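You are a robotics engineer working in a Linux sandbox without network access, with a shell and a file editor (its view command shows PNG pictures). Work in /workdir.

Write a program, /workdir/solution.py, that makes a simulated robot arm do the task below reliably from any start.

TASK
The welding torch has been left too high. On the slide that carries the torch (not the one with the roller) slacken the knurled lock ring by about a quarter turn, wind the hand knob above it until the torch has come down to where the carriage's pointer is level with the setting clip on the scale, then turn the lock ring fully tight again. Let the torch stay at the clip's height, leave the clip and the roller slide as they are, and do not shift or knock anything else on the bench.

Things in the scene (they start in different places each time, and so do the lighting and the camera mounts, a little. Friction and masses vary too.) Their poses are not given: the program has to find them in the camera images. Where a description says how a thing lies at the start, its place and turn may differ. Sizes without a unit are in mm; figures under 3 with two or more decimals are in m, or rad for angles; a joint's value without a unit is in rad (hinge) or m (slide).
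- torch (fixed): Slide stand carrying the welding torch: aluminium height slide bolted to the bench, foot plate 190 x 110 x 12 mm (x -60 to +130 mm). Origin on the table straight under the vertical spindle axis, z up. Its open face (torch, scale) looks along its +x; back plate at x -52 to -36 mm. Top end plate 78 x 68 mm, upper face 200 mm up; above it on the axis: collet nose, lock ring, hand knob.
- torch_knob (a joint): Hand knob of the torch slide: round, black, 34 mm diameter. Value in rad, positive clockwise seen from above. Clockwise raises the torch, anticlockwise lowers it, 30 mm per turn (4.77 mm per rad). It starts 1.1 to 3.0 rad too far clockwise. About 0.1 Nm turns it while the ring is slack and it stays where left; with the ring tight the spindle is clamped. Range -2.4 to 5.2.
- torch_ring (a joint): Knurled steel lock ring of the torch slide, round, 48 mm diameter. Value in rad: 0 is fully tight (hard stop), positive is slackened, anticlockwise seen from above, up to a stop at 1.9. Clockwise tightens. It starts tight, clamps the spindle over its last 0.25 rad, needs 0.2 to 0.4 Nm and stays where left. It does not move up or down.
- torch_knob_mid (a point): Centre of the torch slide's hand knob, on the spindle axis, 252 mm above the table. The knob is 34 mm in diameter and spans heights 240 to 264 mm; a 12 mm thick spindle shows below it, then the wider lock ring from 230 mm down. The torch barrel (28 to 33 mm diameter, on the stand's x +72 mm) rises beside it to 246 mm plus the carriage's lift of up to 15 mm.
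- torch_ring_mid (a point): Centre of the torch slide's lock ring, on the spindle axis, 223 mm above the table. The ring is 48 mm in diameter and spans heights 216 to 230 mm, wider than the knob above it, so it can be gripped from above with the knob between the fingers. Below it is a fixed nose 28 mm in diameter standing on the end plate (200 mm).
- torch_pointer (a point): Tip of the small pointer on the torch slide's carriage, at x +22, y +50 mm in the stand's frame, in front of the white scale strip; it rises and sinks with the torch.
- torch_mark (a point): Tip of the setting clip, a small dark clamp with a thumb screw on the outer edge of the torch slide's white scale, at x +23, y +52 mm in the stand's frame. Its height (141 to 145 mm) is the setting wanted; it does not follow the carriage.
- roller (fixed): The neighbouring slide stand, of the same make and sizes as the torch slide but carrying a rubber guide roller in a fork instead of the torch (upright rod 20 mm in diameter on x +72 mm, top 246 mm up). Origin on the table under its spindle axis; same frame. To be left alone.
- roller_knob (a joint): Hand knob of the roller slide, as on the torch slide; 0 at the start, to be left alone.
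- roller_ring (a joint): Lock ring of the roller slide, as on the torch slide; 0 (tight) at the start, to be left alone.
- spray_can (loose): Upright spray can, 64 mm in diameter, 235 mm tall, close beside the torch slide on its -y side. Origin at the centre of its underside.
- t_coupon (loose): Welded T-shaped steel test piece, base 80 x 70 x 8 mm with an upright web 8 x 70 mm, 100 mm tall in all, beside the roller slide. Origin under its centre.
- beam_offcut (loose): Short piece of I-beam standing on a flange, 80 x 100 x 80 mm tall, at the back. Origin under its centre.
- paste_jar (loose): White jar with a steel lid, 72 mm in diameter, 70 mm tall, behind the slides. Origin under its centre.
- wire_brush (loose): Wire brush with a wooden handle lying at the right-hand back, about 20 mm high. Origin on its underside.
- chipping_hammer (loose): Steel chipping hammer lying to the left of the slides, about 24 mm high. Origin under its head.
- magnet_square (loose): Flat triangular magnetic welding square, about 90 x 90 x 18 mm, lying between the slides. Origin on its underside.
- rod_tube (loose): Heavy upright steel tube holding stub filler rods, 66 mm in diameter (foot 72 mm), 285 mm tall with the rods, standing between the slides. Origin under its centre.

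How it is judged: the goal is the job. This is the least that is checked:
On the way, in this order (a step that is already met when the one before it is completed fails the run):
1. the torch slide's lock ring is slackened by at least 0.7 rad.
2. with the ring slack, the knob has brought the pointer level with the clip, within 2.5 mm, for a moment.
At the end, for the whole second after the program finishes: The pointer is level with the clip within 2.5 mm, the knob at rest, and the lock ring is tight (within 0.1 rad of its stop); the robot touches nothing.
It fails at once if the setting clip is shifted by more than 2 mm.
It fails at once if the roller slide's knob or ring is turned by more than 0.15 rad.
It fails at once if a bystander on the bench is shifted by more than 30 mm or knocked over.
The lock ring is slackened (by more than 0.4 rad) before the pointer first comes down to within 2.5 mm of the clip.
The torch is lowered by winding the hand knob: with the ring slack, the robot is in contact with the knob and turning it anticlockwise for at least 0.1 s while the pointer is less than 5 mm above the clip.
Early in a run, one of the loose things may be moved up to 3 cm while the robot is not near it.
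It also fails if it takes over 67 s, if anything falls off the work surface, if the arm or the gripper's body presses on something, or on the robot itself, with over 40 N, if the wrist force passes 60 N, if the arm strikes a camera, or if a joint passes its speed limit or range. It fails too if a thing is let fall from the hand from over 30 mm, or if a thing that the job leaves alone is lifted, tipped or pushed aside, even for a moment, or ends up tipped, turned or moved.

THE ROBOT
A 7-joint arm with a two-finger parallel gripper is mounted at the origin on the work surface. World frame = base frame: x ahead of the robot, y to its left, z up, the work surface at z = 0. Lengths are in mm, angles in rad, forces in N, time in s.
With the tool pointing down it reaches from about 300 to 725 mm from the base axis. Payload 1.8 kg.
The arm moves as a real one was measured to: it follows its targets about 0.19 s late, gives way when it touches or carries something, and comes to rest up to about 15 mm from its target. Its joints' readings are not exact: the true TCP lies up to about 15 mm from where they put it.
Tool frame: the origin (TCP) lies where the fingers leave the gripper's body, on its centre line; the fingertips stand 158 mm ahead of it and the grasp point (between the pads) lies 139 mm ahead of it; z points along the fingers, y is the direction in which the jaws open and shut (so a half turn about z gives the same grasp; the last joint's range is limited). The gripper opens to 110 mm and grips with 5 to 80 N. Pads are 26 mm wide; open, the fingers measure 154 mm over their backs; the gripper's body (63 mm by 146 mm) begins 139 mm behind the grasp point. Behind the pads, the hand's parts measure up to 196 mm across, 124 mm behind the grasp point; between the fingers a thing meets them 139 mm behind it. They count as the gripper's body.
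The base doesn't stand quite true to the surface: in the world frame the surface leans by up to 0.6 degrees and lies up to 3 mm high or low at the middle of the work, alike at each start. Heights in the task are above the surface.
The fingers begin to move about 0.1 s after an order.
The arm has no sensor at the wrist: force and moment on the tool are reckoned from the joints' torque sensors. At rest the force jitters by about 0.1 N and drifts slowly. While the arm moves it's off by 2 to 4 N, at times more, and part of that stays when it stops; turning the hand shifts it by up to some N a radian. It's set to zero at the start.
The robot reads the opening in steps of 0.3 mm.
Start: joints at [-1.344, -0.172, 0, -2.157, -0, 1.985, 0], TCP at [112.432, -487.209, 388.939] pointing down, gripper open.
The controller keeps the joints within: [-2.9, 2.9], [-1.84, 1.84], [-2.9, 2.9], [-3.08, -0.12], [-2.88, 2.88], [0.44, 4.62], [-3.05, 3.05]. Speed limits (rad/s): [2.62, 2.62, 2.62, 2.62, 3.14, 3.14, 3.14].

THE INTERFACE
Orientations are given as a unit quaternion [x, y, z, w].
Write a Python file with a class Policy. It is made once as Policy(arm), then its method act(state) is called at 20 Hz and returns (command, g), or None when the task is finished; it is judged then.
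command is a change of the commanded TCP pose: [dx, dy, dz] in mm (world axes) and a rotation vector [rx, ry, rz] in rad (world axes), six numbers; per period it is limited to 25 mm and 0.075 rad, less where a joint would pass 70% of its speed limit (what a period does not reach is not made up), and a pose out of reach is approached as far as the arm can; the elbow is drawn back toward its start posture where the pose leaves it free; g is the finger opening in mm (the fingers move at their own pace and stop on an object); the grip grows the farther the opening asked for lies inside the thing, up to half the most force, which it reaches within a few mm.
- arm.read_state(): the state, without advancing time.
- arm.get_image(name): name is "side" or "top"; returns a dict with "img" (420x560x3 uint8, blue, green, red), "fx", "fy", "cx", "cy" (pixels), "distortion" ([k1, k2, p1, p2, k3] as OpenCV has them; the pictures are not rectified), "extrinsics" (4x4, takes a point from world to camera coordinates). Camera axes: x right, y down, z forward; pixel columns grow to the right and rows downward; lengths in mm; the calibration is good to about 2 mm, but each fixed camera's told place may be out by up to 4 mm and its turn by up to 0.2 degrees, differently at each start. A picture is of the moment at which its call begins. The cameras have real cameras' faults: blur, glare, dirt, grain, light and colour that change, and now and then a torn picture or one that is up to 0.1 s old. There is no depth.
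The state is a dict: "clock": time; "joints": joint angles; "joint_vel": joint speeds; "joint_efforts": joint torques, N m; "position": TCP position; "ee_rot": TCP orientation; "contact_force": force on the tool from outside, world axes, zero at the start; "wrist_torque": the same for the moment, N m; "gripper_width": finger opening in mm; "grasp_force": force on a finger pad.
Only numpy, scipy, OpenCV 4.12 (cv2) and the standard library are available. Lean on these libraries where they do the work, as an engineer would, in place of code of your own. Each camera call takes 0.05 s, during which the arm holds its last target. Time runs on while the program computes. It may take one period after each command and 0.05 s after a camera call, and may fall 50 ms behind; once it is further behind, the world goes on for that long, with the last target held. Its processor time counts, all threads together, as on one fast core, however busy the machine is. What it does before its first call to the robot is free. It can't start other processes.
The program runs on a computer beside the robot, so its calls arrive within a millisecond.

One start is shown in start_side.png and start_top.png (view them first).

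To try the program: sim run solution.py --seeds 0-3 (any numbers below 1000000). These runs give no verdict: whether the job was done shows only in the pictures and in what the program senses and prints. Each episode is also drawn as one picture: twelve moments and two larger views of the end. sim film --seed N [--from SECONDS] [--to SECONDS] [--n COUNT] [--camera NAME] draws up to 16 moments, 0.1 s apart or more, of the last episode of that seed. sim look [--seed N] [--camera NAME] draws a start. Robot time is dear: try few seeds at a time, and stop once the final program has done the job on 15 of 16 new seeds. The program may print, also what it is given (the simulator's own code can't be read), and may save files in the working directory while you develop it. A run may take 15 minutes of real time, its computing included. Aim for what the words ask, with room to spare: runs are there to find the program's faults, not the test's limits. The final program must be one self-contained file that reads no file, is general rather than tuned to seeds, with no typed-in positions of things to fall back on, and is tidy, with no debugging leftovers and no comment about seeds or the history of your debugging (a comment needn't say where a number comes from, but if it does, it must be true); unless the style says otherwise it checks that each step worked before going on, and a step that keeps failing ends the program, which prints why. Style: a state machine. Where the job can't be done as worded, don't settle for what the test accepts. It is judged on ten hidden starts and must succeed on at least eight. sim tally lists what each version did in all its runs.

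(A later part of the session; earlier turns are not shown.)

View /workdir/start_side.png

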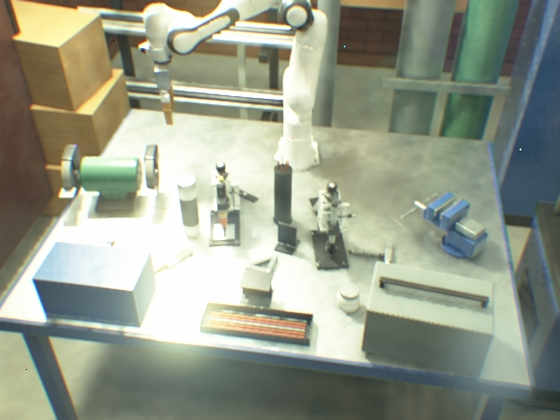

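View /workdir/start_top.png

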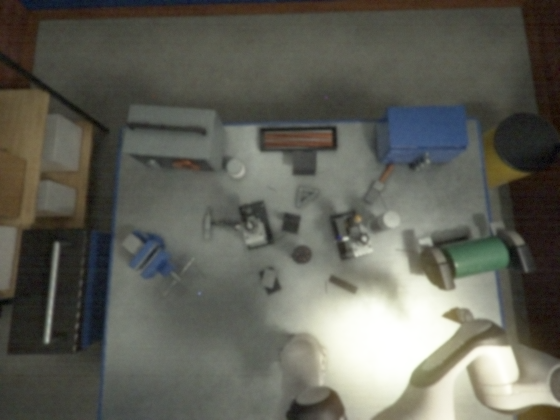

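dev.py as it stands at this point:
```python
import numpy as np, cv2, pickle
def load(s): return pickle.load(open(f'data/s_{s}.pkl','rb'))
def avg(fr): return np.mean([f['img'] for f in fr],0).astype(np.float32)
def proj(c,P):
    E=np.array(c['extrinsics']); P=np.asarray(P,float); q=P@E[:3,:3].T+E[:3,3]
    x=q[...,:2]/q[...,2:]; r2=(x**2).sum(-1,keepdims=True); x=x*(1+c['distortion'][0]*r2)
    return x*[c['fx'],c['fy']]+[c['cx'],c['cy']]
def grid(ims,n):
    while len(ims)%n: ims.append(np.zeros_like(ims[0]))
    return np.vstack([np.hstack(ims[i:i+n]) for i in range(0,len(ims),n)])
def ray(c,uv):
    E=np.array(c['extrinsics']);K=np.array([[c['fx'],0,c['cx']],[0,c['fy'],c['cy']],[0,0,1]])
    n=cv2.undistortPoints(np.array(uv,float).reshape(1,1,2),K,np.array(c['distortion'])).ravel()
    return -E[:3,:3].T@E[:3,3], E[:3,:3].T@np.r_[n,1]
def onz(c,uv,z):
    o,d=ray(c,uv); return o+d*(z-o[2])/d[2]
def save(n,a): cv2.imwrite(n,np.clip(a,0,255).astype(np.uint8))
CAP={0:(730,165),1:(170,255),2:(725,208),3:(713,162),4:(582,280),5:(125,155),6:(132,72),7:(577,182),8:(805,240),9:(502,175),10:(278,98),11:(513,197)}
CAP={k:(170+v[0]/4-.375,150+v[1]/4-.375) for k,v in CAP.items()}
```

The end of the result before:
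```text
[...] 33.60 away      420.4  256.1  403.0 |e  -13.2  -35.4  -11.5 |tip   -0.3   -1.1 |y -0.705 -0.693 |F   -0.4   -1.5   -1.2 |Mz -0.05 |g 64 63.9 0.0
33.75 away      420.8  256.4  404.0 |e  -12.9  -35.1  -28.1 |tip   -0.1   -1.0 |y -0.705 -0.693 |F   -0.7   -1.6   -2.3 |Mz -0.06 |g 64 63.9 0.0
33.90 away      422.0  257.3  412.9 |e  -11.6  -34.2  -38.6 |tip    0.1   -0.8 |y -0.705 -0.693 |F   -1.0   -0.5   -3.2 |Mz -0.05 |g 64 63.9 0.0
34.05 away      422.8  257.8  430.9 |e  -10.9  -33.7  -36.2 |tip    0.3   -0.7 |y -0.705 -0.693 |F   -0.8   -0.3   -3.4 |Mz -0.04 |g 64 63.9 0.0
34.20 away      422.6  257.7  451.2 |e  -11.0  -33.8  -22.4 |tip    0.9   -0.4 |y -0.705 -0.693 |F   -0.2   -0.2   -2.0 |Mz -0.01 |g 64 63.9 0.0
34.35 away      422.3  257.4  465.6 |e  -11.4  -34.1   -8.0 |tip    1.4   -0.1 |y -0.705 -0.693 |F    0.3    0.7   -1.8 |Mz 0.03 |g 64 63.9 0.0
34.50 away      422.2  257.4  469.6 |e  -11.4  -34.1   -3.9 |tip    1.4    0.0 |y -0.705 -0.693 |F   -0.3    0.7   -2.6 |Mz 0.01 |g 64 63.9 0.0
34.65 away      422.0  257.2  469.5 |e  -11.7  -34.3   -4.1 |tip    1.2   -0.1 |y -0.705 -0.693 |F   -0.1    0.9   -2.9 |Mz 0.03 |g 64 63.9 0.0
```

View /workdir/pics/film_13_3.png

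```bash
cd /workdir; python3 -c "
from dev import *
l,im=pickle.load(open('data/exp1.pkl','rb'))
save('a.png',np.hstack([cv2.resize(im[k]['img'][80:260,290:390],None,fx=6,fy=6,interpolation=cv2.INTER_CUBIC) for k in im]))
for i in (0,100,180,300,500,690): print(l[i]['clock'],np.round(l[i]['joints'],3))
"
```

View /workdir/a.png

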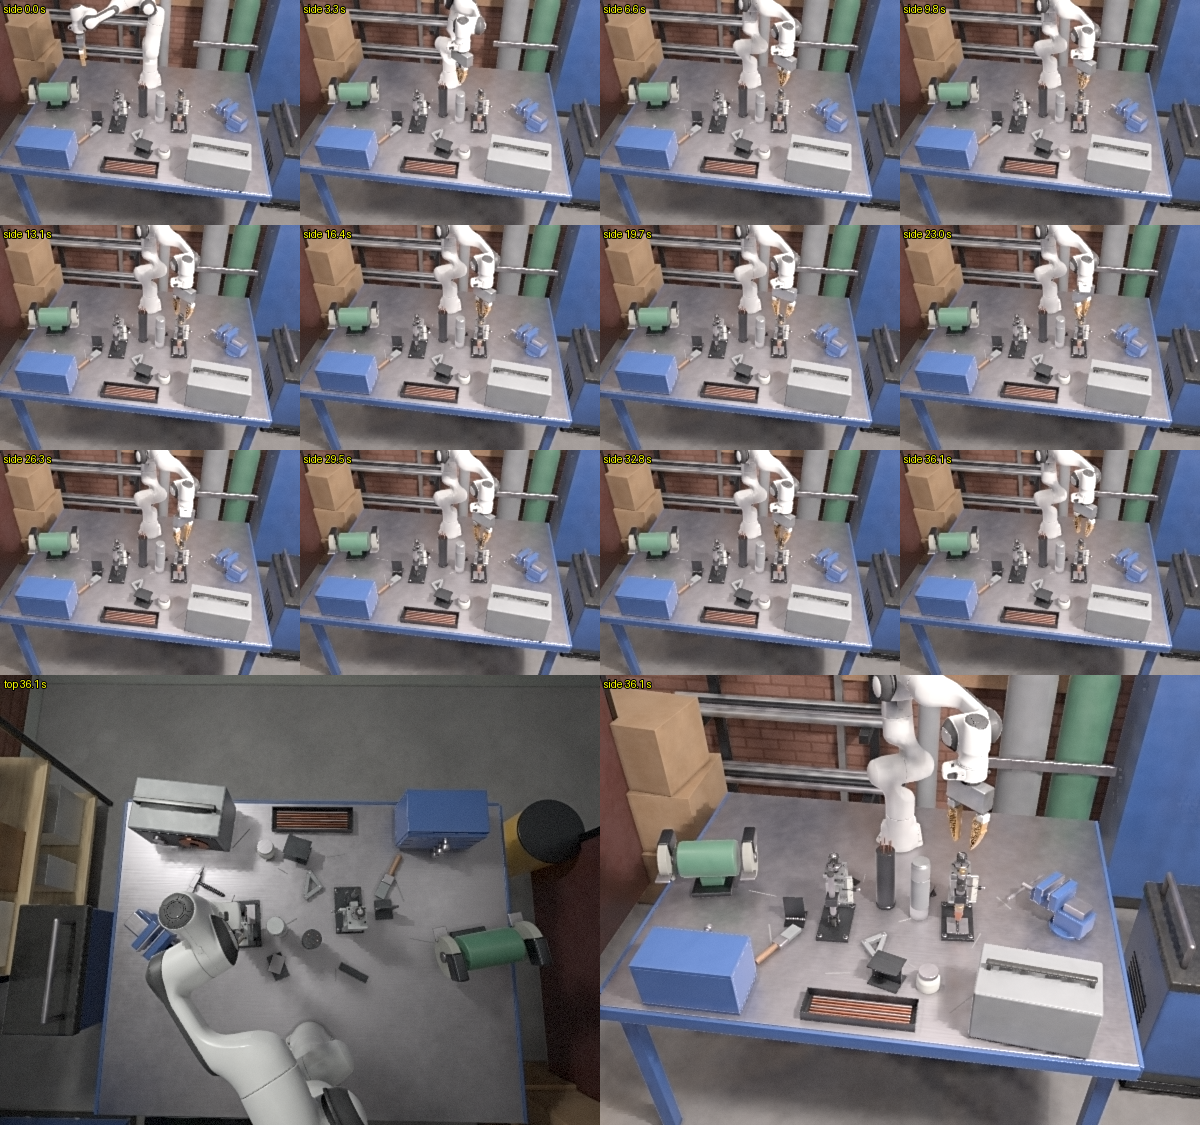

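```text
0.0 [-1.344 -0.17  -0.    -2.156  0.     1.985  0.   ]
5.35 [ 0.079 -0.332  0.37  -2.1    0.134  1.769  1.098]
9.4 [ 0.435 -0.214  0.108 -2.099  0.039  1.87   1.225]
15.45 [ 0.525 -0.201  0.025 -2.145  0.021  1.926  1.24 ]
25.45 [ 0.583 -0.201 -0.036 -2.149 -0.015  1.941 -0.291]
Traceback (most recent call last):
  File "<string>", line 5, in <module>
    for i in (0,100,180,300,500,690): print(l[i]['clock'],np.round(l[i]['joints'],3))
                                            ~^^^
IndexError: list index out of range
```

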